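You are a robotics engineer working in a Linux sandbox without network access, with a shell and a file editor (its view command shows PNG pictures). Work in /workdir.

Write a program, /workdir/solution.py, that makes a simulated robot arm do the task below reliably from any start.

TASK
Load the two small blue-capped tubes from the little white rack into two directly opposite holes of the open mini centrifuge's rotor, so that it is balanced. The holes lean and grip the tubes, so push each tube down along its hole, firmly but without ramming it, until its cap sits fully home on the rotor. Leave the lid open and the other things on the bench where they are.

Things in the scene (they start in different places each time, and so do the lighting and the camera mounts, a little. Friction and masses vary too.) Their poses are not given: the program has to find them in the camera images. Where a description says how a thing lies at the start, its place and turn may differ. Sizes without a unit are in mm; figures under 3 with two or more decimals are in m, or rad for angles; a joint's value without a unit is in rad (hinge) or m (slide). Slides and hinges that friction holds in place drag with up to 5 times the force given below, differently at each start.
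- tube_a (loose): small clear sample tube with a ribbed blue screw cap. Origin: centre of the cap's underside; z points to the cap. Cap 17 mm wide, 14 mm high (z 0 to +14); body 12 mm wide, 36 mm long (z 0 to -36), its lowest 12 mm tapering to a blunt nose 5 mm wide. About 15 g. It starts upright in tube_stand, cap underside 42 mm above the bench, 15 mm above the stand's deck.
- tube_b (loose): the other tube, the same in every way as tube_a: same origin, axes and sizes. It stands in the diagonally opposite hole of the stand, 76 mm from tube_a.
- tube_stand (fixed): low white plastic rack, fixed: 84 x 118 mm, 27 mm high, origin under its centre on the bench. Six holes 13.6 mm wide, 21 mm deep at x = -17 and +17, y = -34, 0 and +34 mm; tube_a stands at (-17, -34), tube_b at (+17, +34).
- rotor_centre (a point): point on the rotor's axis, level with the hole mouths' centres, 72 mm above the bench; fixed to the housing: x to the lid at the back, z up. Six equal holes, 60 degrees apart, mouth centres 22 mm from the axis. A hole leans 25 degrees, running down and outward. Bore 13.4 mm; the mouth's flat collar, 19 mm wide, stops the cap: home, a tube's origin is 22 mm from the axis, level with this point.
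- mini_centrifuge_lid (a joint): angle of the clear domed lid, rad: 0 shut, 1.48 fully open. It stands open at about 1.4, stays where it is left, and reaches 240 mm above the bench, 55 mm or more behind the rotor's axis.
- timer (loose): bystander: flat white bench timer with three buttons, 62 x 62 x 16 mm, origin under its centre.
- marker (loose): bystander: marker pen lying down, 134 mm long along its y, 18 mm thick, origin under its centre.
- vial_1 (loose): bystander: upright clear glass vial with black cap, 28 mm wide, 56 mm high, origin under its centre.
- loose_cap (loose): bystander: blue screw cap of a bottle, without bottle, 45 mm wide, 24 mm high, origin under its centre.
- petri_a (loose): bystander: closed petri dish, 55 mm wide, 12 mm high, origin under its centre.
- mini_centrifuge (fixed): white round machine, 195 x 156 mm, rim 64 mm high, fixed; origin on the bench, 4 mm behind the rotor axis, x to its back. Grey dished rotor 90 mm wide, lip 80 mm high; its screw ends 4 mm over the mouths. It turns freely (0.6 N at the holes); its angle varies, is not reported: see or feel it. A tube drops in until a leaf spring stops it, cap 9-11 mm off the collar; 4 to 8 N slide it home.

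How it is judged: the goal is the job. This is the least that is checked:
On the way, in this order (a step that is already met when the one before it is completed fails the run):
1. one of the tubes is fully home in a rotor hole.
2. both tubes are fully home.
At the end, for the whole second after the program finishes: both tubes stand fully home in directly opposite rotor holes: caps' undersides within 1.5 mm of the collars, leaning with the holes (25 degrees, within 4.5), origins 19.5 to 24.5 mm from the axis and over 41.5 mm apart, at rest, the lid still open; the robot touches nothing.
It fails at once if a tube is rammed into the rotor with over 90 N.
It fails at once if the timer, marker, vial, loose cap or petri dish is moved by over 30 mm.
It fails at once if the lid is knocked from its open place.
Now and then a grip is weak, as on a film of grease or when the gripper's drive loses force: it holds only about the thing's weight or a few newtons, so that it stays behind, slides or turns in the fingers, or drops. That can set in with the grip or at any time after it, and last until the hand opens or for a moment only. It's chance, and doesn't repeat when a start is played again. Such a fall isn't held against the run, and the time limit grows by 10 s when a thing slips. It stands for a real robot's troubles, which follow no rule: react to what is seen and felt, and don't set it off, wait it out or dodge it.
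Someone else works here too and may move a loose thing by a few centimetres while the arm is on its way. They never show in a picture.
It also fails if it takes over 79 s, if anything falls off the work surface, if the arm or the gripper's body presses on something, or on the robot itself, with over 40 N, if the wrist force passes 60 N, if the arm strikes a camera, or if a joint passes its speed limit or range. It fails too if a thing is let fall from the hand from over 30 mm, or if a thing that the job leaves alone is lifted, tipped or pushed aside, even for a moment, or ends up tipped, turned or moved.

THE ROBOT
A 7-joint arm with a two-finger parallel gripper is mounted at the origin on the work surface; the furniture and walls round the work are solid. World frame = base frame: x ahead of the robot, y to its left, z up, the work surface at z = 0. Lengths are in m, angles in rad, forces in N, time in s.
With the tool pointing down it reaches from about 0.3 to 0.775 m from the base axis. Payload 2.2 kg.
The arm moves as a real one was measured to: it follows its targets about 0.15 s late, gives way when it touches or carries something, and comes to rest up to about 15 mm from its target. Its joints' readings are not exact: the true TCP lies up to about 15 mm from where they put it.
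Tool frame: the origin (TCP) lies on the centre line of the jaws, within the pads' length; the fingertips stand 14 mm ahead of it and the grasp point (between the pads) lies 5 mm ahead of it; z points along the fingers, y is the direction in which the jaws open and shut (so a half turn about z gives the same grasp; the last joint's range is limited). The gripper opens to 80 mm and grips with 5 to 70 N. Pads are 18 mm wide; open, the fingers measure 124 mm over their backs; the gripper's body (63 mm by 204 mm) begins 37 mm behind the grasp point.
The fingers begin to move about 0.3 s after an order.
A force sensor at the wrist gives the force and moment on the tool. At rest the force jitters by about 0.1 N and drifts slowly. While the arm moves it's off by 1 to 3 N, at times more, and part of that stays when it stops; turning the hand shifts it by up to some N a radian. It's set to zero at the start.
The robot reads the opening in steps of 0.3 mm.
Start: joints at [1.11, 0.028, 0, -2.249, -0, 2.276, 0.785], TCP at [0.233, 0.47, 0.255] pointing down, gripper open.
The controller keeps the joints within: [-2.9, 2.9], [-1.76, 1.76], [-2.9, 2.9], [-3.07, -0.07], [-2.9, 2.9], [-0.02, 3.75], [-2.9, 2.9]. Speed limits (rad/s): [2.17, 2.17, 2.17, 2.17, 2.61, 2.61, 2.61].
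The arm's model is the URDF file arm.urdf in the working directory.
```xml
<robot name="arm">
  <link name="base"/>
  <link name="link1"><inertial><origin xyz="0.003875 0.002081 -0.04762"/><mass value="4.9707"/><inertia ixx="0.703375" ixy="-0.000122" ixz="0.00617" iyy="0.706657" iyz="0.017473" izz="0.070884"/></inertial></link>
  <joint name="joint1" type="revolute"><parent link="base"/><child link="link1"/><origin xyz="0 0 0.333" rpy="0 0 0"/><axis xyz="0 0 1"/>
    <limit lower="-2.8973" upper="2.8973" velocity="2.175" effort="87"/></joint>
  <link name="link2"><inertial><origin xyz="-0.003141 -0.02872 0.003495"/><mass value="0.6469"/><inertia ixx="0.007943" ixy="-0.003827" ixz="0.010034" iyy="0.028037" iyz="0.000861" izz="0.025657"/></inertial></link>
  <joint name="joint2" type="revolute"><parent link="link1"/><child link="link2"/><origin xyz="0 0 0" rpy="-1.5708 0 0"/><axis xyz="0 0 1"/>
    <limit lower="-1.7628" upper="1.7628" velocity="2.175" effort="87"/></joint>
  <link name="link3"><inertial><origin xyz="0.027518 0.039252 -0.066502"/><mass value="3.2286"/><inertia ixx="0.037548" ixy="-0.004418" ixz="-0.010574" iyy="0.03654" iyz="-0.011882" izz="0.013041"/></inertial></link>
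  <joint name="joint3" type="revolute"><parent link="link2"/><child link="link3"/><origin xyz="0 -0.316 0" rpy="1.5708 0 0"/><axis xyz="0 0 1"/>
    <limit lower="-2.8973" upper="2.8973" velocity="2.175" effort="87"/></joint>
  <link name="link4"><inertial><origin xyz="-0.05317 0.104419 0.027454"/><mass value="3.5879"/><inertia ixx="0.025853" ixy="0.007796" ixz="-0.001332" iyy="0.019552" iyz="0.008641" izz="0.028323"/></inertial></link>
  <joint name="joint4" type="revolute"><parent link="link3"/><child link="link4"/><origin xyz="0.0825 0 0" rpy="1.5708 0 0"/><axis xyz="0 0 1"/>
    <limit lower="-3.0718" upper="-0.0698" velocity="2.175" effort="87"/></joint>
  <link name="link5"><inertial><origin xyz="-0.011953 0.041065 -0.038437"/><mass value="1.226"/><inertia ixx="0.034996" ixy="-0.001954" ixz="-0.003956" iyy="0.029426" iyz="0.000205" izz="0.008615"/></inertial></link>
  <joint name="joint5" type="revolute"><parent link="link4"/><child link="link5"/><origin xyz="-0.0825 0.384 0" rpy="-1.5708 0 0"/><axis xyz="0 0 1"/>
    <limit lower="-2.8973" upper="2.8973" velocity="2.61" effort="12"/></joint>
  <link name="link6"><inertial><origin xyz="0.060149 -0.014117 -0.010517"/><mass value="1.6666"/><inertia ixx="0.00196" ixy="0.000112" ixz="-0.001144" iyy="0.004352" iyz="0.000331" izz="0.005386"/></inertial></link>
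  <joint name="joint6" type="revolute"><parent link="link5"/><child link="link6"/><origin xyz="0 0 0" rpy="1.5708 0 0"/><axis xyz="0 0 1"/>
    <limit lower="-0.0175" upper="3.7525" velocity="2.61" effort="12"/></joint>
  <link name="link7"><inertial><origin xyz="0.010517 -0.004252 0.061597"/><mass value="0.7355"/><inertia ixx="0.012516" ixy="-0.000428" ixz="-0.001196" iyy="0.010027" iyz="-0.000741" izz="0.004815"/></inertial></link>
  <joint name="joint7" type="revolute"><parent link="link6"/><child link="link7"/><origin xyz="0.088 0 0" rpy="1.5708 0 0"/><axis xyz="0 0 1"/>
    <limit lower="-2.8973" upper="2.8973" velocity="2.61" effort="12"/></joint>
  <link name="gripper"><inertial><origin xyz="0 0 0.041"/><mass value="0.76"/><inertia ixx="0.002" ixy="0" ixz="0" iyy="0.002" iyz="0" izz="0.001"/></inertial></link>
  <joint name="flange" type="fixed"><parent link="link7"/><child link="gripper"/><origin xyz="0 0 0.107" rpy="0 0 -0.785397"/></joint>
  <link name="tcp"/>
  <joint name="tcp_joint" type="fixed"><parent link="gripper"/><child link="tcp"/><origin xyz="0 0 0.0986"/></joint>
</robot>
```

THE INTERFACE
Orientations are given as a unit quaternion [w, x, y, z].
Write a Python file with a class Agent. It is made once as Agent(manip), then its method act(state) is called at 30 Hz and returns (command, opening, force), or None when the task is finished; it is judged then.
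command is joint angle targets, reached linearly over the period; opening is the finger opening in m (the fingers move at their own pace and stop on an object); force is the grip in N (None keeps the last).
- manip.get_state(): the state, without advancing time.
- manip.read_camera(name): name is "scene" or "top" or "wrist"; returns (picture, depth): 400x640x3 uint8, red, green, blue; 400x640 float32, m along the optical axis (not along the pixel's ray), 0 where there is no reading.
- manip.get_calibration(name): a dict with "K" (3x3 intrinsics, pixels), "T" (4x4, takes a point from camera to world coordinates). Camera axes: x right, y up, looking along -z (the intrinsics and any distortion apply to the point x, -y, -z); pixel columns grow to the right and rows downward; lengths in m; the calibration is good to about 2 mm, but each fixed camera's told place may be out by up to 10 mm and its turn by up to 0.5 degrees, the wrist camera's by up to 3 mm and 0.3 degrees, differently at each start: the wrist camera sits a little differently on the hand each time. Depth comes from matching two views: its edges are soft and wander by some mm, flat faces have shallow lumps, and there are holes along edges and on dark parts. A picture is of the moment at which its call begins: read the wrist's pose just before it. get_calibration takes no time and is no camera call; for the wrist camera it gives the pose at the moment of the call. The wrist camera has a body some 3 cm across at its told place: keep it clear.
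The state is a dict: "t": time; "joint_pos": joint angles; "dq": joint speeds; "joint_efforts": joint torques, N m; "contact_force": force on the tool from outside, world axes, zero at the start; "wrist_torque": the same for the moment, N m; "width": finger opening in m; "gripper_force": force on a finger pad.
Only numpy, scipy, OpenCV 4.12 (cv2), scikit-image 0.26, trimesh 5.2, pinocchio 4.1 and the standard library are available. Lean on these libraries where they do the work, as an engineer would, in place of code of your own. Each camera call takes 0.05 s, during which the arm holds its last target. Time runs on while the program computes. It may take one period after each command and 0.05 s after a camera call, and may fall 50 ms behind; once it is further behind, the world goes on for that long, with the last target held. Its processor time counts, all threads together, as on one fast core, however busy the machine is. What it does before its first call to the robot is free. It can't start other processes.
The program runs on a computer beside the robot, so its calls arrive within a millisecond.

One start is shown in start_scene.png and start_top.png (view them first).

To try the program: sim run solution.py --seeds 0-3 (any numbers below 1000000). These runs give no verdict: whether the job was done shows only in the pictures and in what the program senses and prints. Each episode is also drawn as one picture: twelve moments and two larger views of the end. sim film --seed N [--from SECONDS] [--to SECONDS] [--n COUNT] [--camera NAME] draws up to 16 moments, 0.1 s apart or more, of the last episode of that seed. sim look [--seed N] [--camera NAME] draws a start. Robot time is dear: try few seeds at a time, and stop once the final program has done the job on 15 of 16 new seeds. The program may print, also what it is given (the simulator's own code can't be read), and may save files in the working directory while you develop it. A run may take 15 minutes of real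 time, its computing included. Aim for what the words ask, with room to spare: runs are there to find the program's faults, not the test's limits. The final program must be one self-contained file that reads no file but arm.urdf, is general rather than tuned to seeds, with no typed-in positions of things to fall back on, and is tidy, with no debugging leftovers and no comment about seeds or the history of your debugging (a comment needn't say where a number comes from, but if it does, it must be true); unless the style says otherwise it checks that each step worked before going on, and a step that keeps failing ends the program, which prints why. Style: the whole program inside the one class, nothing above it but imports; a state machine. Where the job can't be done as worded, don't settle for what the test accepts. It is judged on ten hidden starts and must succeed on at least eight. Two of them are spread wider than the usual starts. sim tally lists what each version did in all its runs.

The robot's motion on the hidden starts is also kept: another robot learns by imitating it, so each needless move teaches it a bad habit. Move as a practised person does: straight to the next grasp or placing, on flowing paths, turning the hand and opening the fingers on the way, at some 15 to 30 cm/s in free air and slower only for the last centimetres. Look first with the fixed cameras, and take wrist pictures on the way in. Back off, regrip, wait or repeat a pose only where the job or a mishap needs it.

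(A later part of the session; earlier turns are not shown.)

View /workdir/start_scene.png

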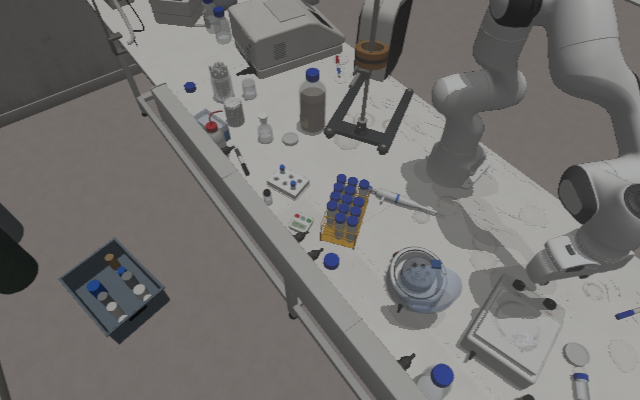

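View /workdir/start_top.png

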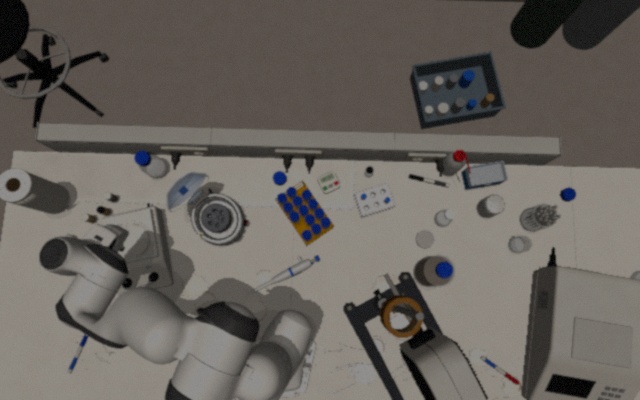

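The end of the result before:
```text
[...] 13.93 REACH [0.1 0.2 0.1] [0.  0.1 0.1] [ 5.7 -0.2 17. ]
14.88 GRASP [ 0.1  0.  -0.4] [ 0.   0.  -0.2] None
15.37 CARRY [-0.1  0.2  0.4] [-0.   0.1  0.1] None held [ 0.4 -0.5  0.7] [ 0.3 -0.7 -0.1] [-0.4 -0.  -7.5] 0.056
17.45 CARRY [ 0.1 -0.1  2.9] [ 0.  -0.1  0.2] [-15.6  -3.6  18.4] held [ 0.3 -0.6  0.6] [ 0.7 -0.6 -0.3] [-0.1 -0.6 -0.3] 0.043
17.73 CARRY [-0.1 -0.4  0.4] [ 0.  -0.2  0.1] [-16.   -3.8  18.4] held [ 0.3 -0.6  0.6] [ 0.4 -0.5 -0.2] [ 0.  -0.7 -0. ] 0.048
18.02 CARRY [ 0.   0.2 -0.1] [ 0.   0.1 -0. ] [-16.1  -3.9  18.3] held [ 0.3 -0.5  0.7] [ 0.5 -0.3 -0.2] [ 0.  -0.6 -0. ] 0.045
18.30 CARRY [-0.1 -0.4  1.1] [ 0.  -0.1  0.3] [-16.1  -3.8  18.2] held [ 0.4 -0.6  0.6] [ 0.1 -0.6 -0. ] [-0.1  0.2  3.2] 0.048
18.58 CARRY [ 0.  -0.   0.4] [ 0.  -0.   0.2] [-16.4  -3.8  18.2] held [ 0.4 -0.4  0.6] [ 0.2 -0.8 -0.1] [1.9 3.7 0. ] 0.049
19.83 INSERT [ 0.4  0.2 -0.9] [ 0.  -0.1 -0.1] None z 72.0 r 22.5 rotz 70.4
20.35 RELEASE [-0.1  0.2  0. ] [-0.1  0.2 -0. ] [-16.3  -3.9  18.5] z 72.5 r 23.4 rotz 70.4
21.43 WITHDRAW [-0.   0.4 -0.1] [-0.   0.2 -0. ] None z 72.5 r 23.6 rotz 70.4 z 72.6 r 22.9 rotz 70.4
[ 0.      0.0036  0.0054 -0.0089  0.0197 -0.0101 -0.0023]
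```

```bash
cd /workdir; cat > solution.py <<'E'
import collections
import itertools
from types import SimpleNamespace

import cv2
import numpy as np
import pinocchio as pin
from scipy.interpolate import BSpline
from scipy.ndimage import uniform_filter1d
from scipy.optimize import least_squares


class Agent:
    """Loads the two tubes into opposite holes of the centrifuge's rotor.

    A state machine: each state yields one joint command per period and returns the next state.

        SURVEY -> (REACH -> GRASP -> CARRY -> INSERT -> RELEASE -> CHECK) twice -> WITHDRAW -> DONE

    After a mishap: PRESS (a tube stands proud), RERACK (it turned too far in the fingers),
    SEARCH and FETCH (it was lost), FAILED (the same trouble keeps coming back).

    The open lid leaves room only for a hand that is parallel to it, camera facing away. So the first
    tube goes into the hole nearest the lid and the second into the one opposite, each gripped at
    the slant that keeps the hand clear of the lid when the tube leans with its hole.

    A tube's pose is a pair (origin, axis): a "place" in the world, a "grip" in the tool frame.
    """

    UP = np.array([0.0, 0.0, 1.0])
    PERIOD = 1 / 30
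    RETRIES = 3

    # Sizes of the things.
    CAP_RADIUS, CAP_HEIGHT, BODY_LENGTH = 0.0085, 0.014, 0.036
    RACKED_HEIGHT, DECK_HEIGHT, TUBE_SPACING = 0.042, 0.027, 0.076
    MOUTH_HEIGHT, MOUTH_RADIUS, COLLAR_RISE, LEAN = 0.072, 0.022, 0.0032, np.radians(25)

    # Model of the arm's soft position servo.
    JOINT_STIFFNESS = np.diag([40.0, 30, 50, 25, 35, 25, 10])
    JOINT_DAMPING = np.diag([4.0, 6, 5, 5, 3, 2, 1])
    FLANGE_STIFFNESS = np.diag([750.0, 750, 750, 15, 15, 15])
    FLANGE_DAMPING = np.diag([37.0, 37, 37, 2, 2, 2])
    MOTOR_INERTIA = np.diag([0.2, 0.3, 0.2, 0.3, 0.035, 0.035, 0.035])
    FRICTION = np.array([0.6, 0.9, 0.55, 0.75, 0.68, 0.8, 0.4])
    SAG = np.array([-0.1, -1.7, 0.1, 0.9, 0.08, 0.4, 0.0])
    DELAY = 0.075

    # Moving and gripping.
    CRUISE, CREEP, ACCELERATION, TURN_RATE = 0.28, 0.05, 0.7, 1.4
    TRAVEL_HEIGHT = 0.215  # of the TCP: the gripper's body is then above the open lid
    OPEN_PICK, OPEN_RELEASE, EMPTY_WIDTH, GRIP_FORCE = 0.038, 0.023, 0.009, 50.0
    GRASP_POINT, FINGERTIP = np.array([0, 0, 0.005]), np.array([0, 0, 0.014])
    GRIP_HEIGHT = 0.0155  # grasp point over the cap's underside: the fingertips stay off the rotor
    GRIP_SLANTS = np.radians([-13, 25])  # of the nose towards the camera, first and second tube
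    LYING_SLANTS = np.radians([42, 48, 54])
    HOVER = BODY_LENGTH + 0.007
    SEAT_FORCE, JAM_FORCE, HOME_GAP = 13.0, 8.0, 0.001

    def __init__(self, manip):
        cv2.setNumThreads(1)
        self.manip = manip
        self.model = pin.buildModelFromUrdf("arm.urdf")
        self.data = self.model.createData()
        self.tcp, self.flange = (self.model.getFrameId(name) for name in ("tcp", "gripper"))

        # Servo.
        self.sensed = self.target = self.goal = None
        self.history = []
        self.velocity, self.integral = np.zeros(7), np.zeros(7)
        self.opening = 0.08

        # Calibration: joint reading errors and the wrist camera's pose on the hand.
        self.joint_offset = np.zeros(7)
        self.covariance = np.diag([0.012] * 7 + [0.003] * 3) ** 2
        self.mount = self.intrinsics = self.rays = self.levelled_at = None

        # What is known of the bench.
        self.rotor = self.lid_angle = self.hole_angle = self.obstacles = self.other_blues = None
        self.rotor_views = 0
        self.racked = []

        # Progress.
        self.loaded = 0
        self.postures = self.place = self.slot = self.stray = self.held = None
        self.troubles = collections.Counter()
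        self.states = {"SURVEY": self.survey, "REACH": self.reach, "GRASP": self.grasp, "CARRY": self.carry,
                       "INSERT": self.insert, "RELEASE": self.release, "CHECK": self.check,
                       "WITHDRAW": self.withdraw, "PRESS": self.press, "RERACK": self.rerack,
                       "SEARCH": self.search, "FETCH": self.fetch}
        self.running = self.survey()

    def act(self, state):
        self.sensed = state
        if self.target is None:
            self.target = np.array(state["joint_pos"])
            self.history = [(state["t"], self.target)]
        while True:
            try:
                return next(self.running), self.opening, self.GRIP_FORCE
            except StopIteration as transition:
                if transition.value not in self.states:
                    return None
                self.running = self.states[transition.value]()

    def retry(self, trouble, state):
        """The state that mends a trouble, or FAILED once it has come up too often."""
        self.troubles[trouble] += 1
        if self.troubles[trouble] > self.RETRIES:
            print(f"Giving up: {trouble}.")
            return "FAILED"
        print(f"Recovering: {trouble}.")
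        return state

    # ------------------------------------------------------------------ states

    def survey(self):
        """Find the centrifuge, the tubes and the obstacles with the fixed cameras."""
        if self.mount is None:
            self.calibrate_wrist()
        top = self.look_from("top")
        yield self.drive(self.target)
        if not self.find_centrifuge(top):
            return self.retry("the open centrifuge is not to be seen", "SURVEY")
        self.racked = self.find_pair(top) or self.find_pair(self.look_from("scene"))
        if not self.racked:
            return self.retry("the two tubes are not to be seen in their rack", "SURVEY")
        self.note_bystanders(top)
        self.postures = self.plan_loading([self.lid_angle])[1]
        return "REACH"

    def reach(self):
        """Bring the open fingers round a racked tube's cap, glancing at the rotor in passing."""
        grip = self.slanted_grip(self.GRIP_SLANTS[self.loaded])
        goal = self.plan_at_rack(grip, self.racked[0])
        seen = False

        def wanted(gone, left):
            passing = left > 0.25 and self.hole_angle is None and self.in_view(self.rotor, 70)
            return passing or (0.008 < left < 0.16 and self.in_view(self.racked[0], 30))

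        def watch(view, left):
            nonlocal seen
            if left > 0.25:
                self.find_rotor(view)
                return None
            origins = self.find_racked(view, self.racked[0])
            if not origins:
                return None
            shift = np.linalg.norm(origins[0] - self.racked[0])
            if len(self.racked) > len(origins) and np.linalg.norm(origins[0] - self.racked[1]) < 0.025:
                return None
            self.racked[:len(origins)] = origins[:2 - self.loaded]
            if shift > max(0.008, left / 2):
                return self.retry("the tube has moved", "REACH")
            seen = True
            self.goal = self.align(self.goal, grip, (origins[0], self.UP))
            return None

        self.opening = self.OPEN_PICK
        diverted = yield from self.travel(goal, self.way_out(), self.way_up()[::-1], wanted, watch)
        if diverted:
            return diverted
        self.slot = self.racked.pop(0)
        self.place = self.slot, self.UP
        return "GRASP" if seen else self.retry("the tube is not in its place", "SEARCH")

    def grasp(self):
        """Close on the cap and check that it is felt between the pads."""
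        widths = collections.deque(maxlen=3)

        def stopped():
            widths.append(self.sensed["width"])
            return max(widths) < 0.02 and np.ptp(widths) < 0.0005

        self.opening = 0.0
        yield from self.hold(1.5, stopped)
        if self.sensed["width"] < self.EMPTY_WIDTH or self.sensed["gripper_force"] < 2:
            return self.retry("the fingers got no hold on the tube", "SEARCH")
        tool = self.pose(self.sensed["joint_pos"])
        self.held = tool.actInv(self.place[0]) * [1, 0, 1], self.unit(self.place[1] @ tool.rotation * [1, 0, 1])
        return "CARRY"

    def carry(self):
        """Bring the nose over the hole, watching the tube in the fingers and the rotor on the way in."""
        posture = self.postures[self.loaded]

        def aim():
            nonlocal posture
            mouth, axis = self.hole()
            if self.pose(posture).rotation @ self.held[1] @ axis < np.cos(np.radians(4)):
                cost, posture = self.plan_at_rotor(self.held, (mouth, axis), posture[6])
                if cost > 20:
                    return self.retry("the tube sits too askew in the fingers", "RERACK")
            self.goal = self.align(posture, self.held, (mouth + self.HOVER * axis, axis))
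            return None

        def wanted(gone, left):
            return 0.03 < gone < 0.09 or (left < 0.2 and self.in_view(self.rotor, 50))

        def watch(view, left):
            if not self.find_held(view):
                return self.retry("the tube slipped out of the fingers", "SEARCH")
            if left < 0.2:
                self.find_rotor(view)
            return aim()

        self.rotor_views = 0
        diverted = aim()
        if not diverted:
            leave, arrive = ([], [0.02 * self.UP]) if self.at_rotor(0.03) else (self.way_up(), self.way_off_lid()[::-1])
            diverted = yield from self.travel(self.goal, leave, arrive, wanted, watch)
        return diverted or ("INSERT" if self.rotor_views else self.retry("the rotor's holes were not seen", "CARRY"))

    def insert(self):
        """Slide the held tube along its hole until the collar stops it; back out if the nose catches."""
        start = self.target
        if (yield from self.push_home(self.held)):
            return "RELEASE"
        diverted = yield from self.travel(start)
        return diverted or self.retry("the tube caught on the hole's mouth", "CARRY")

    def release(self):
        """Open just enough to free the cap."""
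        self.opening, self.held = self.OPEN_RELEASE, None
        yield from self.hold(1.5, lambda: self.sensed["width"] > self.OPEN_RELEASE - 0.003)
        return "CHECK"

    def check(self):
        """Measure how far the cap stands off its collar."""
        view = self.look()
        self.find_rotor(view)
        gap = self.seat_gap(view, self.hole())
        yield self.drive(self.target)
        if gap is None:
            return self.retry("the tube is not in its hole", "SEARCH")
        if gap > self.HOME_GAP:
            return self.retry("a tube stands proud of its collar", "PRESS")
        self.loaded += 1
        return "WITHDRAW" if self.loaded == 2 else "REACH" if self.racked else "SEARCH"

    def withdraw(self):
        """Lift the hand clear and take a last look at both tubes."""
        self.opening = self.OPEN_PICK
        yield from self.rise(self.way_off_lid())
        view = self.look()
        self.find_rotor(view)
        for index in (0, 1):
            gap = self.seat_gap(view, self.hole(self.hole_angle + np.pi * index))
            if gap is not None and gap > 1.3 * self.HOME_GAP:
                self.loaded = index
                return self.retry("a tube stands proud of its collar", "PRESS")
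        print("Both tubes are home in opposite holes.")
        return "DONE"

    def press(self):
        """Push a tube that stands in its hole home with the shut fingertips on the cap's high edge."""
        mouth, axis = self.hole()
        along = self.slanted_grip(self.GRIP_SLANTS[self.loaded])[1]
        edge = self.unit(along[2] * along - self.UP)
        touch = self.FINGERTIP - self.CAP_HEIGHT * along - self.CAP_RADIUS * edge, along
        above = self.align(self.postures[self.loaded], touch, (mouth + 0.02 * axis, axis))
        yield from self.travel(above)
        self.opening = 0.0
        yield from self.hold(1.5, lambda: self.sensed["width"] < 0.003)
        yield from self.push_home(touch)
        self.opening = self.OPEN_PICK
        yield from self.travel(above)
        yield from self.hold(1.0, lambda: self.sensed["width"] > self.OPEN_RELEASE)
        return "CHECK"

    def rerack(self):
        """Stand the held tube in the rack, so that it can be gripped afresh."""
        over = self.slot + 0.028 * self.UP, self.UP

        def watch(view, left):
            if not self.find_held(view):
                return self.retry("the tube slipped out of the fingers", "SEARCH")
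            self.goal = self.align(self.goal, self.held, over)
            return None

        goal = self.align(self.plan_at_rack(self.held, self.slot), self.held, over)
        diverted = yield from self.travel(goal, self.way_out(), [0.02 * self.UP], lambda gone, left: left < 0.15, watch)
        if diverted:
            return diverted
        start, rest = self.target, self.sensed["contact_force"][2]
        for command in self.travel(self.align(start, self.held, (self.slot + 0.001 * self.UP, self.UP))):
            yield command
            if self.sensed["contact_force"][2] - rest > self.JAM_FORCE:
                break
        if self.pose(self.sensed["joint_pos"]).act(self.held[0])[2] > self.RACKED_HEIGHT + 0.008:
            diverted = yield from self.travel(start)
            return diverted or self.retry("the tube caught on the rack", "RERACK")
        yield from self.let_go()
        self.racked.insert(0, self.slot)
        return "REACH"

    def search(self):
        """Look for a lost tube: in its hole, in the rack, then anywhere on the bench."""
        yield from self.let_go()
        view = self.look()
        if self.at_rotor(0.1):
            self.find_rotor(view)
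            gap = self.seat_gap(view, self.hole())
            if gap is not None:
                return "PRESS" if gap > self.HOME_GAP else "CHECK"
        standing = self.find_racked(view, self.slot)
        if len(standing) > len(self.racked):
            self.racked = standing
        elif standing and all(np.linalg.norm(standing[0] - other) > 0.02 for other in self.racked):
            self.racked.insert(0, standing[0])
        if self.racked:
            return "REACH"
        for name in ("wrist", "top", "scene"):
            strays = self.find_strays(view if name == "wrist" else self.look_from(name))
            if strays:
                self.stray = strays[0].centre
                return "FETCH"
        state = self.retry("the lost tube is not to be seen", "SEARCH")
        if state == "SEARCH":
            share = (0.5, 0.9, 0.2)[self.troubles["the lost tube is not to be seen"] - 1]
            yield from self.travel(self.lookout(self.rotor + share * (self.slot - self.rotor)), self.way_out())
        return state

    def fetch(self):
        """Look at a fallen tube from above and bring the open fingers round its cap."""
        yield from self.travel(self.lookout(self.stray), self.way_out())
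        view = self.look()
        self.place = self.find_lying(view, self.stray)
        if self.place is None:
            return self.retry("the fallen tube cannot be made out", "SEARCH")
        if self.place[1][2] > 0.9:
            self.racked = [self.place[0]]
            return "REACH"
        plan = self.plan_on_bench(self.place, view)
        if plan is None:
            print("Giving up: the fallen tube lies where the hand cannot get at it.")
            return "FAILED"
        grip, goal = plan

        def watch(view, left):
            place = self.find_lying(view, self.place[0])
            if place is None:
                return None
            if np.linalg.norm(place[0] - self.place[0]) > 0.012 or place[1] @ self.place[1] < 0.97:
                self.stray = place[0]
                return self.retry("the tube has moved", "FETCH")
            self.place = place
            self.goal = self.solve(self.tool_for(grip, place, self.UP), self.goal)[0]
            return None

        diverted = yield from self.travel(goal, [], [0.12 * self.UP, 0.05 * self.UP],
                                          lambda gone, left: 0.012 < left < 0.1, watch)
        return diverted or "GRASP"

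    # ---------------------------------------------------------------- planning

    @staticmethod
    def unit(vector):
        return vector / np.linalg.norm(vector)

    @staticmethod
    def heading(angle):
        return np.stack([np.cos(angle), np.sin(angle), 0.0 * angle], axis=-1)

    def slanted_grip(self, slant):
        axis = -np.array([np.sin(slant), 0.0, np.cos(slant)])
        return self.GRASP_POINT + [0.004 * slant, 0, 0] - self.GRIP_HEIGHT * axis, axis

    def hole(self, angle=None):
        """The place of a tube that is home in the hole at this angle, by default the one to fill next."""
        if angle is None:
            angle = (self.lid_angle if self.hole_angle is None else self.hole_angle) + np.pi * self.loaded
        outward = self.heading(angle)
        return self.rotor + self.MOUTH_RADIUS * outward, np.cos(self.LEAN) * self.UP - np.sin(self.LEAN) * outward

    def at_rotor(self, within):
        return np.linalg.norm((self.pose(self.target).translation - self.rotor)[:2]) < within

    def way_up(self):
        return [0.03 * self.UP, 0.06 * self.UP]

    def way_off_lid(self):
        away = -self.heading(self.lid_angle)
        return [0.025 * self.UP + 0.003 * away, 0.06 * self.UP + 0.025 * away]

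    def way_out(self):
        """Steps that take the hand up from where it is into free air."""
        if self.pose(self.target).translation[2] > self.TRAVEL_HEIGHT - 0.06:
            return []
        return self.way_off_lid() if self.at_rotor(0.06) else self.way_up()

    def plan_loading(self, angles):
        """The easiest of these first holes, and arm postures for it and for the hole opposite."""
        plans = []
        for angle, winding in itertools.product(angles, (-1, 1)):
            costs, postures = zip(*(self.plan_at_rotor(self.slanted_grip(slant), self.hole(angle + turn), winding)
                                    for slant, turn in zip(self.GRIP_SLANTS, (0, np.pi))))
            plans.append((sum(costs), angle, postures))
        return min(plans, key=lambda plan: plan[0])[1:]

    def plan_at_rotor(self, grip, hole, winding):
        """Cost and posture for seating a tube clear of the lid; winding is the sign of the last joint."""
        easy = self.easy_posture(hole[0], 2.5 * np.sign(winding))
        turn = np.linspace(0, 2 * np.pi, 48, endpoint=False)[:, None]
        rim = (self.rotor + (0.07 - 0.015 * np.cos(turn)) * self.heading(self.lid_angle)
               + 0.075 * np.sin(turn) * self.heading(self.lid_angle + np.pi / 2)
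               + (0.088 + 0.08 * np.cos(turn)) * self.UP)
        swept = np.vstack([rim - lift * hole[1] for lift in (0, self.HOVER / 2, self.HOVER)])
        options = [(np.inf, easy)]
        for swing in np.radians(np.arange(-24, 25, 6)):
            tool = self.tool_for(grip, hole, -self.heading(self.lid_angle + swing))
            room = self.hand_room(tool, swept)
            if room > 0.003 and self.pose(easy).rotation[:, 0] @ tool.rotation[:, 0] > 0.5:
                q, miss = self.solve(tool, easy, margin=0.1)
                tightness = (max(0, 0.018 - room) / 0.008) ** 2
                options.append((np.sum((q - easy)[:6] ** 2) + tightness + swing ** 2 + 1e4 * miss, q))
        return min(options, key=lambda option: option[0])

    def plan_at_rack(self, grip, origin):
        """The posture for an upright tube that keeps clear of the obstacles and adds the least turning."""
        near = self.obstacles[np.linalg.norm(self.obstacles[:, :2] - origin[:2], axis=1) < 0.32]
        options = []
        for last_joint in np.linspace(-2.6, 2.6, 21):
            easy = self.easy_posture(origin, last_joint)
            tool = self.tool_for(grip, (origin, self.UP), self.pose(easy).rotation[:, 0])
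            q, miss = self.solve(tool, easy, margin=0.2)
            room = min(self.hand_room(tool, near), self.arm_room(q, near).min())
            effort = sum(np.sum((q - other) ** 2) for other in (self.target, self.postures[self.loaded], easy, easy))
            options.append((effort + (max(0, 0.04 - room) / 0.006) ** 2 + 1e4 * miss, q))
        return min(options, key=lambda option: option[0])[1]

    def plan_on_bench(self, place, view):
        """Grip and posture for a lying tube, with the fingertips just above what it lies on, or None."""
        points = view.points[::5, ::5][view.depth[::5, ::5] > 0.14]
        near = points[(points[:, 2] > 0.004) & (self.edge_jump(view)[::5, ::5][view.depth[::5, ::5] > 0.14] < 0.01)]
        near = np.vstack([near, self.obstacles[self.obstacles[:, 2] > 0.1]])
        for slant in self.LYING_SLANTS:
            axis = self.slanted_grip(slant)[1]
            down = np.array([axis[2], 0, -axis[0]])
            grip = self.GRASP_POINT + 0.0055 * down - self.CAP_HEIGHT / 2 * axis, axis
            tool = self.tool_for(grip, place, self.UP)
            solutions = [self.solve(tool, self.easy_posture(place[0], last), 0.08) for last in np.linspace(-2.6, 2.6, 7)]
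            postures = [q for q, miss in solutions if miss < 1e-4 and self.arm_room(q, near).min() > 0]
            if postures and self.hand_room(tool, near) > 0.004:
                return grip, min(postures, key=lambda q: np.linalg.norm(q - self.target))
        return None

    def lookout(self, point):
        """A posture at travel height from which the wrist camera sees the bench round this point."""
        reach = np.hypot(*point[:2])
        return self.easy_posture(np.r_[point[:2] * np.clip(reach, 0.33, 0.65) / reach, self.TRAVEL_HEIGHT + 0.01],
                                 np.clip(self.target[6], -2.6, 2.6))

    def easy_posture(self, point, last_joint):
        """Elbow up and hand pointing down at the point."""
        bearing = np.arctan2(point[1], point[0])
        down = pin.SE3(pin.rpy.rpyToMatrix(np.pi, 0, bearing), point)
        q = self.solve(down, np.array([bearing, 0.3, 0, -2.3, 0, 2.6, np.pi / 4]))[0]
        return np.r_[q[:6], last_joint]

    def tool_for(self, grip, place, camera_side):
        """The tool pose that puts a tube so gripped in the place, with the camera towards camera_side."""
        (origin, axis), (point, direction) = grip, place
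        jaws = self.unit(np.cross(camera_side, direction))
        across = self.unit(np.array([0, 1, 0]) - axis[1] * axis)
        rotation = np.c_[direction, jaws, np.cross(direction, jaws)] @ np.array([axis, across, np.cross(axis, across)])
        return pin.SE3(rotation, point - rotation @ origin)

    def align(self, q, grip, place):
        """The posture nearest q that puts a tube so gripped in the place."""
        rotation = self.pose(q).rotation
        rotation = pin.Quaternion.FromTwoVectors(rotation @ grip[1], place[1]).matrix() @ rotation
        return self.solve(pin.SE3(rotation, place[0] - rotation @ grip[0]), q, margin=0.07)[0]

    @staticmethod
    def hand_room(tool, points):
        """Least distance from the gripper's body, the wrist and the camera to the points."""
        p = (points - tool.translation) @ tool.rotation
        body = np.linalg.norm(p - np.clip(p, [-0.0315, -0.102, -0.099], [0.0315, 0.102, -0.032]), axis=1)
        wrist = np.linalg.norm(p - np.clip(p, [0, 0, -0.26], [0, 0, -0.11]), axis=1) - 0.045
        camera = np.linalg.norm(p - np.clip(p, [0, 0, -0.085], [0.083, 0, -0.078]), axis=1) - 0.022
        return min(body.min(), wrist.min(), camera.min())

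    def arm_room(self, q, points):
        """Distance from the arm's links to each point."""
        pin.forwardKinematics(self.model, self.data, q + self.joint_offset)
        joints = [np.zeros(3)] + [self.data.oMi[n].translation for n in (2, 3, 4, 5, 7)]
        room = np.full(len(points), np.inf)
        for a, b in itertools.pairwise(joints):
            along = np.clip((points - a) @ (b - a) / np.sum((b - a) ** 2), 0, 1)
            room = np.minimum(room, np.linalg.norm(points - a - along[:, None] * (b - a), axis=1) - 0.07)
        return room

    # ------------------------------------------------------------------ motion

    def pose(self, q):
        pin.framesForwardKinematics(self.model, self.data, q + self.joint_offset)
        return self.data.oMf[self.tcp].copy()

    def jacobian(self, q, frame):
        return pin.computeFrameJacobian(self.model, self.data, q + self.joint_offset, frame, pin.LOCAL_WORLD_ALIGNED)

    def solve(self, tool, q, margin=0.05):
        """Inverse kinematics near q, within the joint limits: the posture and the error left."""
        low, high = self.model.lowerPositionLimit + margin, self.model.upperPositionLimit - margin
        q = np.clip(q, low, high)
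        free = np.ones(7)
        for _ in range(25):
            now = self.pose(q)
            error = np.concatenate([tool.translation - now.translation, pin.log3(tool.rotation @ now.rotation.T)])
            if error @ error < 1e-10:
                break
            jacobian = self.jacobian(q, self.tcp) * free
            step = jacobian.T @ np.linalg.solve(jacobian @ jacobian.T + 1e-5 * np.eye(6), error)
            unbounded = q + step * min(1, 0.3 / np.abs(step).max())
            q = np.minimum(np.maximum(unbounded, low), high)
            free *= q == unbounded
        return q, np.linalg.norm(error)

    def drive(self, q, force=(0.0, 0.0, 0.0), lead=0.0):
        """The command that makes the soft servo follow q, in spite of friction, and push with a force."""
        state = self.manip.get_state()
        due = state["t"] + self.PERIOD
        dt = max(due - self.history[-1][0], self.PERIOD)
        step = q - self.target
        q = self.target + step * min(1, 1.25 * self.TURN_RATE * dt / (np.abs(step).max() + 1e-9))
        velocity = (q - self.target) / dt
        acceleration = np.clip((velocity - self.velocity) / dt, -4, 4)
        self.target, self.velocity = q, velocity
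        self.history = self.history[-7:] + [(due, q)]
        times, targets = zip(*self.history)
        expected = np.array([np.interp(state["t"] - self.DELAY, times, joint) for joint in np.transpose(targets)])
        error = expected - state["joint_pos"]

        flange = self.jacobian(q, self.flange)
        stiffness = self.JOINT_STIFFNESS + flange.T @ self.FLANGE_STIFFNESS @ flange
        damping = self.JOINT_DAMPING + flange.T @ self.FLANGE_DAMPING @ flange
        inertia = pin.crba(self.model, self.data, q) + self.MOTOR_INERTIA
        bound = 2 * self.FRICTION
        self.integral = np.clip(self.integral + 2 * self.PERIOD * stiffness @ error, -bound, bound)
        torque = (inertia @ acceleration + damping @ velocity + self.FRICTION * np.tanh((velocity + 6 * error) / 0.02)
                  + self.SAG + self.integral + self.jacobian(q, self.tcp)[:3].T @ force)
        command = q + lead * velocity + 0.3 * error + np.linalg.solve(stiffness, torque)
        return np.clip(command, self.model.lowerPositionLimit + 0.015, self.model.upperPositionLimit - 0.015)

    def hold(self, seconds, until):
        end = self.sensed["t"] + seconds
        while self.sensed["t"] < end and not until():
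            yield self.drive(self.target)

    def let_go(self):
        self.opening, self.held = self.OPEN_PICK, None
        yield from self.hold(1.5, lambda: self.sensed["width"] > self.OPEN_PICK - 0.004)

    def brake(self):
        velocity = self.velocity
        for share in np.linspace(1, 0, 9)[1:]:
            yield self.drive(self.target + share * velocity * self.PERIOD)

    def rise(self, steps):
        tool = self.pose(self.target)
        goal = self.solve(pin.SE3(tool.rotation, tool.translation + steps[-1]), self.target)[0]
        yield from self.travel(goal, steps[:-1])

    def route(self, goal, leave, arrive):
        """A timed spline to the goal: times, and columns of way gone, way left, share of the turn, x, y, z."""
        a, b = self.pose(self.target).translation, self.pose(goal).translation
        far = np.linalg.norm((b - a)[:2]) > 0.12
        if leave and arrive and not far:
            leave, arrive = leave[:1], arrive[-1:]
        first, last = [a] + [a + step for step in leave], [b + step for step in arrive] + [b]
        shares = [0] * bool(leave) + [0.25, 0.75] + [1] * bool(arrive) if far else []
        high = [np.r_[(first[-1] + share * (last[0] - first[-1]))[:2], self.TRAVEL_HEIGHT] for share in shares]
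        corners = np.array(first + high + last)
        degree = min(3, len(corners) - 1)
        knots = np.r_[[0] * degree, np.linspace(0, 1, len(corners) - degree + 1), [1] * degree]
        points = BSpline(knots, corners, degree)(np.linspace(0, 1, 300))
        gone = np.r_[0, np.cumsum(np.linalg.norm(np.diff(points, axis=0), axis=1) + 1e-7)]
        left = gone[-1] - gone

        # The hand turns in the middle part, where it is highest.
        unturned = min(0.07, gone[-1] / 3) if far or not leave else 0
        begin, end = unturned * bool(leave), gone[-1] - unturned * bool(arrive)
        turn = np.clip((gone - begin) / (end - begin), 0, 1)
        turn = turn ** 2 * (3 - 2 * turn)

        bend = np.linalg.norm(np.gradient(np.gradient(points, gone, axis=0), gone, axis=0), axis=1)
        limit = np.min([np.full_like(gone, self.CRUISE), np.sqrt(1.5 * self.ACCELERATION / (bend + 1e-6)),
                        self.TURN_RATE / (np.abs(goal - self.target).max() * np.gradient(turn, gone) + 1e-6)], axis=0)
        if arrive:
            limit = np.minimum(limit, self.CREEP + 3 * np.maximum(left - 0.01, 0))
        limit[[0, -1]] = 0
        speed = np.sqrt(np.min(limit ** 2 + 2 * self.ACCELERATION * np.abs(gone - gone[:, None]), axis=1))
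        times = np.r_[0, np.cumsum(2 * np.diff(gone) / (speed[1:] + speed[:-1]))]
        clock = np.arange(0, times[-1] + 0.16, 0.005)
        progress = uniform_filter1d(np.interp(clock - 0.075, times, gone), 31, mode="nearest")
        return clock, [np.interp(progress, gone, column) for column in (gone, left, turn, *points.T)]

    def travel(self, goal, leave=(), arrive=(), wanted=None, watch=None):
        """Move to a posture by way of offsets from the start (leave) and from the goal (arrive).

        Wrist pictures are taken where wanted(gone, left) and given to watch(view, left), which may shift
        self.goal or break the move off by naming a state. Returns that state, or None on arrival.
        """
        clock, columns = self.route(goal, leave, arrive)
        start, offset, end = self.target, self.joint_offset, self.pose(goal).translation
        self.goal = eased = aim = goal
        elapsed, looked = 0.0, -0.2
        while elapsed < clock[-1] or np.abs(self.goal - aim).max() > 0.003:
            dt = min(self.manip.get_state()["t"] + self.PERIOD - self.history[-1][0], 0.1) if elapsed else self.PERIOD
            elapsed += dt
            gone, left, turn, *point = (np.interp(elapsed, clock, column) for column in columns)
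            share = 1 - np.exp(-12 * dt)
            change = share * (self.goal - eased)
            eased = eased + change * min(1, 0.6 * dt / (np.abs(change).max() + 1e-9))
            aim = aim + share * (eased - aim)

            # The route stays in the calibration that it was planned in.
            drift = offset - self.joint_offset
            posture = start + turn * (aim - start) + drift
            point = point + turn * (self.pose(aim + drift).translation - end)
            q = self.solve(pin.SE3(self.pose(posture).rotation, point), posture)[0] - drift
            picture = bool(wanted and looked + 0.22 < elapsed < clock[-1] - 0.2 and wanted(gone, left))
            yield self.drive(q, lead=0.025 * picture)

            diverted = None
            if self.held and self.sensed["width"] < self.EMPTY_WIDTH:
                diverted = self.retry("the tube slipped out of the fingers", "SEARCH")
            elif picture:
                looked = elapsed
                diverted = watch(self.look(), left)
            if diverted:
                yield from self.brake()
                return diverted
        return None

    def push_home(self, grip):
        """Advance along the hole, adding force from the spring on until the tube is stopped, then ease off.

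        Returns False if it is stopped short of the spring.
        """
        mouth, axis = self.hole()
        start = self.pose(self.target)
        top = height = (start.act(grip[0]) - mouth) @ axis
        readings, push, jammed = [], 0.0, False
        while push < 2 * self.SEAT_FORCE:
            readings.append(self.sensed["contact_force"] @ axis)
            force = min(readings[-3:]) - np.median(readings[:5])
            actual = (self.pose(self.sensed["joint_pos"]).act(grip[0]) - mouth) @ axis
            jammed = actual > 0.016 and force > self.JAM_FORCE
            if jammed or force > self.SEAT_FORCE or actual < -0.003:
                break
            speed = np.interp(height, [0.008, 0.014], [0.015, self.CREEP]) * min(1, len(readings) / 4)
            height = max(height - speed * self.PERIOD, -0.001)
            if height < 0.009:
                push += (25 if force > 6 else 12) * self.PERIOD
            q = self.solve(pin.SE3(start.rotation, start.translation + (height - top) * axis), self.target)[0]
            yield self.drive(q, force=-push * axis)
        return not jammed

    # ----------------------------------------------------------------- cameras

    @staticmethod
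    def pixel_rays(intrinsics):
        rows, columns = np.mgrid[:400, :640]
        rays = np.dstack([columns, rows, np.ones_like(rows)]) @ np.linalg.inv(intrinsics).T
        return (rays * [1, -1, -1]).astype(np.float32)

    @staticmethod
    def cloud(rays, depth, camera):
        depth = np.where(depth > 0, depth, np.float32(np.nan))
        return cv2.transform(rays * depth[..., None], camera.homogeneous[:3])

    @staticmethod
    def project(points, camera, intrinsics):
        """Pixels and depths of world points."""
        seen = ((points - camera.translation) @ camera.rotation * [1, -1, -1]) @ intrinsics.T
        return np.float32(seen[..., :2] / seen[..., 2:]), seen[..., 2]

    @staticmethod
    def edge_jump(view):
        return cv2.morphologyEx(view.depth, cv2.MORPH_GRADIENT, np.ones((3, 3)))

    @staticmethod
    def bench_plane(points, about):
        """The turn that would level the bench, and its height under a point; None if too little is seen."""
        points = points.reshape(-1, 3) - [*about[:2], 0]
        points = points[(np.abs(points[:, 2]) < 0.035) & (np.hypot(*points[:, :2].T) < 1.0)]
        if len(points) < 200:
            return None
        design = np.c_[points[:, :2], np.ones(len(points))]
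        plane = np.array([0, 0, np.median(points[:, 2])])
        for _ in range(6):
            off = np.abs(design @ plane - points[:, 2])
            flat = off < 2.5 * np.median(off)
            plane = np.linalg.lstsq(design[flat], points[flat, 2], rcond=None)[0]
        return np.array([-plane[1], plane[0], 0]), plane[2]

    def calibrate_wrist(self):
        """Correct the wrist camera's place on the hand by the faces of the fingers that it sees."""
        q = self.sensed["joint_pos"]
        calibration = self.manip.get_calibration("wrist")
        depth = self.manip.read_camera("wrist")[1]
        self.intrinsics, self.rays = calibration["K"], self.pixel_rays(calibration["K"])
        mount = self.pose(q).actInv(pin.SE3(calibration["T"]))
        fingers = self.cloud(self.rays, depth, mount)[(depth > 0) & (depth < 0.13)]
        pad_side, pad_back, shank_slope = 0.0088, -0.004, 0.6
        shift = np.zeros(3)
        for band in (0.005, 0.003, 0.0015, 0.001):
            x, y, z = (fingers + shift).T
            inside = np.abs(y) - self.sensed["width"] / 2
            back = (np.abs(z - pad_back) < band) & (np.abs(x) < 0.004) & (np.abs(inside - 0.004) < 0.002)
            side = (np.abs(x - pad_side) < band) & (np.abs(z - 0.002) < 0.004) & (np.abs(inside - 0.0065) < 0.0035)
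            shank = (np.abs(x - 0.001) < 0.005) & (np.abs(z + 0.0105) < 0.0035)
            middle = np.mean([np.median((y + shank_slope * sign * z)[shank & (y * sign > 0)]) for sign in (1, -1)])
            shift -= np.nan_to_num([np.median(x[side]) - pad_side, middle, np.median(z[back]) - pad_back])
        self.mount = pin.SE3(mount.rotation, mount.translation + shift)
        self.levelled_at = q
        self.level(q, depth, 0.035)

    def level(self, q, depth, band):
        """Kalman update of the joint offsets and the camera's turn: the bench is level and at z = 0."""
        tool = self.pose(q)
        points = self.cloud(self.rays[::8, ::8], depth[::8, ::8], tool * self.mount)
        plane = self.bench_plane(points[np.abs(points[..., 2]) < band], tool.translation)
        if plane is None:
            return
        prior = self.covariance + np.diag([0.001 ** 2 * np.linalg.norm(q - self.levelled_at)] * 7 + [0] * 3)
        effect = np.c_[self.jacobian(q, self.tcp)[2:5], np.vstack([np.zeros(3), tool.rotation[:2]])]
        gain = prior @ effect.T @ np.linalg.inv(effect @ prior @ effect.T + np.diag([0.0002, 0.0015, 0.0015]) ** 2)
        correction = gain @ np.r_[-plane[1], plane[0][:2]]
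        self.covariance, self.levelled_at = prior - gain @ effect @ prior, q
        self.joint_offset = self.joint_offset + correction[:7]
        self.mount = pin.SE3(pin.exp3(correction[7:]), np.zeros(3)) * self.mount

    def look(self):
        """A view from the wrist camera."""
        q = self.manip.get_state()["joint_pos"]
        picture, depth = self.manip.read_camera("wrist")
        self.level(q, depth, 0.01)
        return self.make_view(picture, depth, self.pose(q) * self.mount, self.intrinsics, self.rays)

    def look_from(self, name):
        """A view from a fixed camera, levelled by the bench."""
        calibration = self.manip.get_calibration(name)
        picture, depth = self.manip.read_camera(name)
        rays, camera = self.pixel_rays(calibration["K"]), pin.SE3(calibration["T"])
        tilt, height = self.bench_plane(self.cloud(rays[::4, ::4], depth[::4, ::4], camera), camera.translation)
        camera = pin.SE3(pin.exp3(tilt) @ camera.rotation, camera.translation - height * self.UP)
        return self.make_view(picture, depth, camera, calibration["K"], rays)

    def make_view(self, picture, depth, camera, intrinsics, rays):
        """World points, and the blue patches of about a cap's size: their rays, points and rough centres."""
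        points = self.cloud(rays, depth, camera)
        blue = cv2.inRange(cv2.cvtColor(picture, cv2.COLOR_RGB2HSV), (98, 105, 30), (122, 255, 255))
        count, labels, stats, pixels = cv2.connectedComponentsWithStats(blue)
        caps = []
        for label in range(1, count):
            column, row, width, height, area = stats[label]
            if area < 7:
                continue
            box = np.s_[row:row + height, column:column + width]
            rim = np.ones((1 + 2 * int(np.sqrt(area) / 12),) * 2)
            inner = (cv2.erode(np.uint8(labels[box] == label), rim, borderValue=0) > 0) & (depth[box] > 0)
            if not inner.any():
                continue
            size = area * (np.median(depth[box][inner]) / intrinsics[0, 0]) ** 2 / (np.pi * self.CAP_RADIUS ** 2)
            if 0.3 < size < 2.2:
                ray = self.unit(camera.rotation @ (np.linalg.solve(intrinsics, [*pixels[label], 1]) * [1, -1, -1]))
                distance = np.median((points[box][inner] - camera.translation) @ ray) + self.CAP_HEIGHT / 2
                caps.append(SimpleNamespace(ray=ray, size=size, points=points[box][inner],
                                            centre=camera.translation + distance * ray))
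        return SimpleNamespace(camera=camera, depth=depth, points=points, blue=blue, caps=caps)

    def in_view(self, point, border):
        pixel, depth = self.project(point, self.pose(self.sensed["joint_pos"]) * self.mount, self.intrinsics)
        return depth > 0 and np.all(np.abs(pixel - [320, 200]) < np.array([320, 200]) - border)

    # ---------------------------------------------------------- finding things

    def find_centrifuge(self, view):
        """Match rings of rotor, housing and bench to the height map; the lid is the tall sheet beside them."""
        cell, extent = 0.004, 0.8
        points = view.points[np.abs(view.points[..., :2]).max(axis=2) < extent - cell]
        heights = np.full((400, 400), -1, np.float32)
        np.maximum.at(heights, tuple(((points[:, :2] + extent) / cell).astype(int).T), points[:, 2])
        radius = np.hypot(*np.mgrid[-28:29, -28:29]) * cell
        score = 0
        for inner, outer, low, high in ((0, 0.04, 0.06, 0.09), (0.05, 0.075, 0.03, 0.072), (0.095, 0.11, -0.02, 0.02)):
            ring = np.float32((radius >= inner) & (radius < outer))
            score = score + cv2.filter2D(np.float32((heights > low) & (heights < high)), -1, ring / ring.sum())
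        best = np.argwhere(score > score.max() - 0.15)
        self.rotor = np.r_[(np.median(best, axis=0) + 0.5) * cell - extent, self.MOUTH_HEIGHT]
        around = points[np.abs(points[:, 2] - 0.215) < 0.035, :2] - self.rotor[:2]
        lid = around[np.hypot(*around.T) < 0.125]
        if score.max() < 1.7 or len(lid) < 30:
            return False
        normal = np.linalg.eigh(np.cov(lid.T))[1][:, 0]
        back = self.unit(lid.mean(axis=0))
        back = back + normal * np.sign(normal @ back)
        self.lid_angle = np.arctan2(back[1], back[0])
        return True

    def racked_origin(self, view, cap):
        """Where the tube with this cap is, if it stands in the rack."""
        eye = view.camera.translation
        centre = eye + cap.ray * (self.RACKED_HEIGHT + self.CAP_HEIGHT / 2 - eye[2]) / cap.ray[2]
        return centre - self.CAP_HEIGHT / 2 * self.UP

    def find_pair(self, view):
        """Two caps about the right way apart with the rack's deck between them, nearest the rotor first."""
        origins = [self.racked_origin(view, cap) for cap in view.caps if 0.005 < cap.centre[2] < 0.075]
        points = view.points[::2, ::2].reshape(-1, 3)
        pairs = [(np.inf, [])]
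        for a, b in itertools.combinations(origins, 2):
            misfit = abs(np.linalg.norm(a - b) - self.TUBE_SPACING)
            if misfit < 0.012:
                deck = points[np.linalg.norm(points[:, :2] - (a + b)[:2] / 2, axis=1) < 0.035, 2]
                if len(deck) and abs(np.median(deck) - self.DECK_HEIGHT) < 0.014:
                    pairs.append((misfit, [a, b]))
        return sorted(min(pairs, key=lambda pair: pair[0])[1], key=lambda origin: np.linalg.norm(origin - self.rotor))

    def note_bystanders(self, view):
        """Remember what stands on the bench, and which blue things are not the tubes."""
        def thinned(chosen):
            points = view.points[chosen & (np.abs(view.points).max(axis=2) < 0.8)]
            points = np.unique(np.round(points / 0.012), axis=0) * 0.012
            return points[np.linalg.norm(points[:, None] - self.racked, axis=2).min(axis=1) > 0.035]

        self.other_blues = thinned(view.blue > 0)
        points = thinned(view.points[..., 2] > 0.04)
        hand = self.pose(self.target).act(-0.1 * self.UP)
        self.obstacles = points[(self.arm_room(self.target, points) > 0.08)
                                & (np.linalg.norm(points - hand, axis=1) > 0.15)]

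    def find_racked(self, view, near):
        """Origins of the tubes that stand in the rack in plain view, nearest first."""
        origins = [self.racked_origin(view, cap) for cap in view.caps
                   if cap.size > 1.0 and abs(cap.centre[2] - self.RACKED_HEIGHT - self.CAP_HEIGHT / 2) < 0.004]
        origins = [origin for origin in origins if np.linalg.norm(origin - near) < 0.11]
        return sorted(origins, key=lambda origin: np.linalg.norm(origin - near))

    def fit_dish(self, view):
        """The rotor's centre from the cone of its dish, or None."""
        slope = np.tan(self.LEAN)
        stride = 2 if view.camera.translation[2] < 0.28 else 1
        points = view.points[::stride, ::stride].reshape(-1, 3)
        points = points[np.abs(points[:, 2] - self.MOUTH_HEIGHT) < 0.012]
        points = points[np.hypot(*(points[:, :2] - self.rotor[:2]).T) < 0.07]
        lip = points[points[:, 2] > self.MOUTH_HEIGHT + 0.001][::4, :2]
        if len(lip) < 50:
            return None
        centre = self.rotor.copy()
        if not self.rotor_views:
            centre[:2] = least_squares(lambda xy: np.hypot(*(lip - xy).T) - 0.038, centre[:2],
                                       loss="soft_l1", f_scale=0.004, max_nfev=10).x
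        for band in (0.004, 0.002, 0.001, 0.001):
            p = points - centre
            radius = np.hypot(*p[:, :2].T)
            above = p[:, 2] - slope * (radius - self.MOUTH_RADIUS) + self.COLLAR_RISE
            dish = (np.abs(radius - 0.036) < 0.004) & (np.abs(above) < band)
            if dish.sum() < 150:
                return None
            design = np.c_[-slope * p[dish, :2] / radius[dish, None], np.ones(dish.sum())]
            centre += np.linalg.lstsq(design, above[dish], rcond=None)[0]
        sectors = np.histogram(np.arctan2(p[dish, 1], p[dish, 0]), 12, (-np.pi, np.pi))[0]
        return centre if np.sum(sectors > 5) >= 8 and abs(centre[2] - self.MOUTH_HEIGHT) < 0.002 else None

    def fit_holes(self, view, centre):
        """The angle of one hole, from the sixfold ripple of the depth round the ring of mouths, or None."""
        angles = np.radians(np.arange(0, 360, 3))
        out = np.linspace(-0.004, 0.004, 5)[:, None, None]
        ring = centre + (self.MOUTH_RADIUS + out) * self.heading(angles) + (np.tan(self.LEAN) * out - 0.0015) * self.UP
        pixels, depths = self.project(ring, view.camera, self.intrinsics)
        sunk = cv2.remap(view.depth, pixels, None, cv2.INTER_NEAREST) - depths
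        visible = sunk > -0.002
        if visible.mean() < 0.3:
            return None
        phase = 6 * np.broadcast_to(angles, sunk.shape)[visible]
        ripple = np.linalg.lstsq(np.c_[np.cos(phase), np.sin(phase), np.ones(len(phase))],
                                 np.minimum(sunk[visible], 0.006), rcond=None)[0]
        return np.arctan2(ripple[1], ripple[0]) / 6 if np.hypot(*ripple[:2]) > 0.001 else None

    def find_rotor(self, view):
        """Update the rotor's centre and the first hole's angle; at first sight, choose that hole."""
        centre = self.fit_dish(view)
        angle = None if centre is None else self.fit_holes(view, centre)
        if angle is None:
            return
        self.rotor_views += 1
        weight = 1 / min(self.rotor_views, 2)
        self.rotor = self.rotor + weight * (centre - self.rotor)
        angles = angle + np.arange(6) * np.pi / 3
        if self.hole_angle is None:
            self.hole_angle, self.postures = self.plan_loading(angles[np.cos(angles - self.lid_angle) > 0.8])
        if self.loaded == 1:
            filled = [angle for angle in angles
                      if any(np.linalg.norm(cap.centre - self.hole(angle)[0]) < 0.011 for cap in view.caps)]
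            if self.held and len(filled) == 1 and np.cos(filled[0] - self.hole_angle) < 0.9:
                self.hole_angle = filled[0]
        turned = (angle - self.hole_angle + np.pi / 6) % (np.pi / 3) - np.pi / 6
        self.hole_angle += turned if abs(turned) > 0.05 else weight * turned

    def tube_distance(self, points, origin, axis):
        """Signed distances of points from a tube's cap and from its body."""
        def beyond(across, along):
            return np.hypot(np.maximum(across, 0), np.maximum(along, 0)) + np.minimum(np.maximum(across, along), 0)

        p = points - origin
        z = np.sum(p * axis, axis=-1)
        radius = np.sqrt(np.maximum(np.sum(p * p, axis=-1) - z * z, 0)) + 0.0002
        taper = np.interp(z, [-self.BODY_LENGTH, 0.012 - self.BODY_LENGTH], [0.0025, 0.006])
        return (beyond(radius - self.CAP_RADIUS, np.abs(z - self.CAP_HEIGHT / 2) - self.CAP_HEIGHT / 2),
                beyond(radius - taper, np.abs(z + self.BODY_LENGTH / 2) - self.BODY_LENGTH / 2))

    def fit_tube(self, view, cap, axis, body=None):
        """The place that fits a cap's outline and points. The axis is free only if body points are given."""
        points = cap.points[::1 + len(cap.points) // 200]
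        if body is not None:
            points = np.vstack([points, body[::1 + len(body) // 200]])

        def place(x):
            direction = axis if body is None else self.unit(axis + 30 * x[3:])
            return cap.centre + x[:3] - self.CAP_HEIGHT / 2 * direction, direction

        def misfit(x):
            off_ray = np.cross(cap.ray, cap.centre + x[:3] - view.camera.translation)
            surface = 0.0007 * np.arctan(np.minimum(*self.tube_distance(points, *place(x))) / 0.0007)
            return np.concatenate([surface, 10 * off_ray, 0.1 * x])

        return place(least_squares(misfit, np.zeros(3 if body is None else 6), x_scale=0.001, max_nfev=10).x)

    def trace_tube(self, view, cap, axes):
        """The place of the tube with this cap, whose body runs along about one of the axes, or None."""
        axes = axes[:, None]
        origins = cap.centre - self.CAP_HEIGHT / 2 * axes
        spines = origins - np.linspace(0.004, 0.033, 12)[:, None] * axes
        seen = cv2.remap(view.points, self.project(spines, view.camera, self.intrinsics)[0], None, cv2.INTER_NEAREST)
        from_cap, from_body = self.tube_distance(seen, origins, axes)
        match = np.nansum(np.exp(-(from_body / 0.002) ** 2) * (from_cap > 0.002), axis=1)
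        if match.max() < 3:
            return None
        origin, axis = origins[match.argmax(), 0], axes[match.argmax(), 0]
        points = view.points[::2, ::2][self.edge_jump(view)[::2, ::2] < 0.005]
        points = points[np.abs(points - origin).max(axis=1) < 0.04]
        from_cap, from_body = self.tube_distance(points, origin, axis)
        sideways = self.unit(np.cross(axis, origin - view.camera.translation))
        facing = (points - origin) @ np.cross(axis, sideways) > 0
        body = (from_body < 0.002) & (from_cap > 0.003) & (np.abs((points - origin) @ sideways) < 0.005) & facing
        return self.fit_tube(view, cap, axis, points[body])

    def find_held(self, view):
        """Whether the tube is still in the fingers; follows it if it has slid or turned."""
        tool = view.camera * self.mount.inverse()
        points = view.points[cv2.erode(view.blue, np.ones((7, 7))) > 0]
        between = np.abs((points - tool.translation) @ tool.rotation - self.GRASP_POINT) < [0.024, 0.008, 0.022]
        points = points[between.all(axis=1)]
        if len(points) < 40:
            return self.sensed["gripper_force"] > 2
        face = points.mean(axis=0)
        centre = face + self.CAP_HEIGHT / 2 * self.unit(face - view.camera.translation)
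        outlined = [cap for cap in view.caps if np.linalg.norm(cap.centre - centre) < 0.002]
        cap = outlined[0] if outlined else SimpleNamespace(ray=np.zeros(3), points=points, centre=centre)
        axes = np.array([self.slanted_grip(slant)[1] for slant in np.radians(np.arange(-30, 90, 2))])
        place = self.trace_tube(view, cap, axes @ tool.rotation.T)
        if place is not None:
            origin, axis = tool.actInv(place[0]), place[1] @ tool.rotation
            slid = origin - self.held[0]
            if max(np.linalg.norm(slid), np.linalg.norm(slid - self.BODY_LENGTH * (axis - self.held[1]))) > 0.002:
                self.held = origin, axis
        return True

    def seat_gap(self, view, hole):
        """How far off its collar the cap of the tube in this hole is, or None if there is no tube."""
        mouth, axis = hole
        for cap in view.caps:
            height = (cap.centre - mouth) @ axis
            if 0 < height < 0.026 and np.linalg.norm(cap.centre - mouth - height * axis) < 0.008:
                return (self.fit_tube(view, cap, axis)[0] - mouth) @ axis
        return None

    def find_strays(self, view):
        """Caps within reach that were not there at the start and are not the loaded one, largest first."""
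        known = np.vstack([self.other_blues] + [self.hole(self.hole_angle)[0]] * self.loaded)
        strays = [cap for cap in view.caps if -0.025 < cap.centre[2] < 0.16 and np.hypot(*cap.centre[:2]) < 0.78
                  and np.linalg.norm(known - cap.centre, axis=1).min(initial=1) > 0.025]
        return sorted(strays, key=lambda cap: -cap.size)

    def find_lying(self, view, near):
        """The place of the stray tube nearest a point, or None."""
        axes = np.vstack([np.cos(rise) * self.heading(np.radians(np.arange(0, 360, 5))) + np.sin(rise) * self.UP
                          for rise in np.radians(np.arange(-24, 91, 6))])
        strays = sorted(self.find_strays(view), key=lambda cap: np.linalg.norm(cap.centre - near))
        return self.trace_tube(view, strays[0], axes) if strays else None
E
python - <<'E'
s=open('dev/wrap.py').read()
i=s.index('for _n,_e in')
s=s[:i]+'''for _n,_e in dict(find_rotor=lambda s:(s.rotor_views,s.rotor,s.hole_angle and round(np.degrees(s.hole_angle),1)),find_racked=lambda s:(),plan_loading=lambda s:(np.degrees(s.lid_angle),),plan_at_rack=lambda s:(),plan_on_bench=lambda s:(),find_held=lambda s:(s.held,),find_lying=lambda s:()).items(): _spy(_n,_e)
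def _sg(s,v,h):
    r=_A.seat_gap(s,v,h);print('[gap %s]'%(r if r is None else round(r*1e3,1)),end=' ');s._say('  gap',r);return r
Agent.seat_gap=_sg
'''
s=s.replace("hole=s.hole()","hole=s.hole() if s.lid_angle is not None else None")
open('dev/wrap.py','w').write(s)
E
cat > dev/off2.py <<'E'
import sys;sys.path.insert(0,'.')
from c import *
from off import M,Agent
import time
for f in sorted(glob.glob('data/start*')):
    d=pickle.load(open(f,'rb'));a=Agent(M(d));t=time.process_time();a.act(d['state']);a.act(d['state']);t1=time.process_time()
    print(f[11:18],round(t1-t,3),a.rotor,np.degrees(a.lid_angle).round(),a.racked,len(a.obstacles),a.goal.round(2),a.find_pair(a.look_from('scene')),[c.centre for n in('top','scene','wrist') for c in a.find_strays(a.look_from(n)) if np.linalg.norm(c.centre-a.racked,axis=1).min()>.04])
for key in('1845751','1897459'):
    d=pickle.load(open('data/start_%s.pkl'%key,'rb'));r=pickle.load(open('data/v1_%s.pkl'%key,'rb'))
    a=Agent(M(d));a.act(d['state']);a.act(d['state'])
    tt=a.trace_tube
    def spy(v,c,ax):
        p=tt(v,c,ax);T=v.camera*a.mount.inverse();print('  ',c.ray.any(),p and (((T.actInv(p[0])-a.held[0])*1e3).round(1),np.degrees(np.cross(a.held[1],p[1]@T.rotation)).round(1)),end='');return p
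    a.trace_tube=spy
    for p in r['pics'][2:]:
        st=p['st'];a.sensed=st;a.manip=M(dict(state=st,wrist=(p['i'],p['z'],None)));t=time.time();v=a.look();a.loaded=p['loaded'];a.held=p.get('held')
        print('%.2f'%st['t'],p['name'],[round(float(c.size),2) for c in v.caps],end=' ')
        if p['name']=='REACH':print(a.find_racked(v,a.racked[0]),end='')
        if a.in_view(a.rotor,30): a.find_rotor(v);print(a.rotor_views,a.rotor,np.degrees(a.hole_angle).round(1),end='')
        if p['name']=='CARRY':a.find_held(v)
        if p['name'] in('RELEASE','WITHDRAW'):print([a.seat_gap(v,a.hole(a.hole_angle+k*np.pi)) for k in(0,1)],end='')
        print(' %.0fms'%((time.time()-t)*1e3))
E
OPENBLAS_NUM_THREADS=1 python dev/off2.py
```

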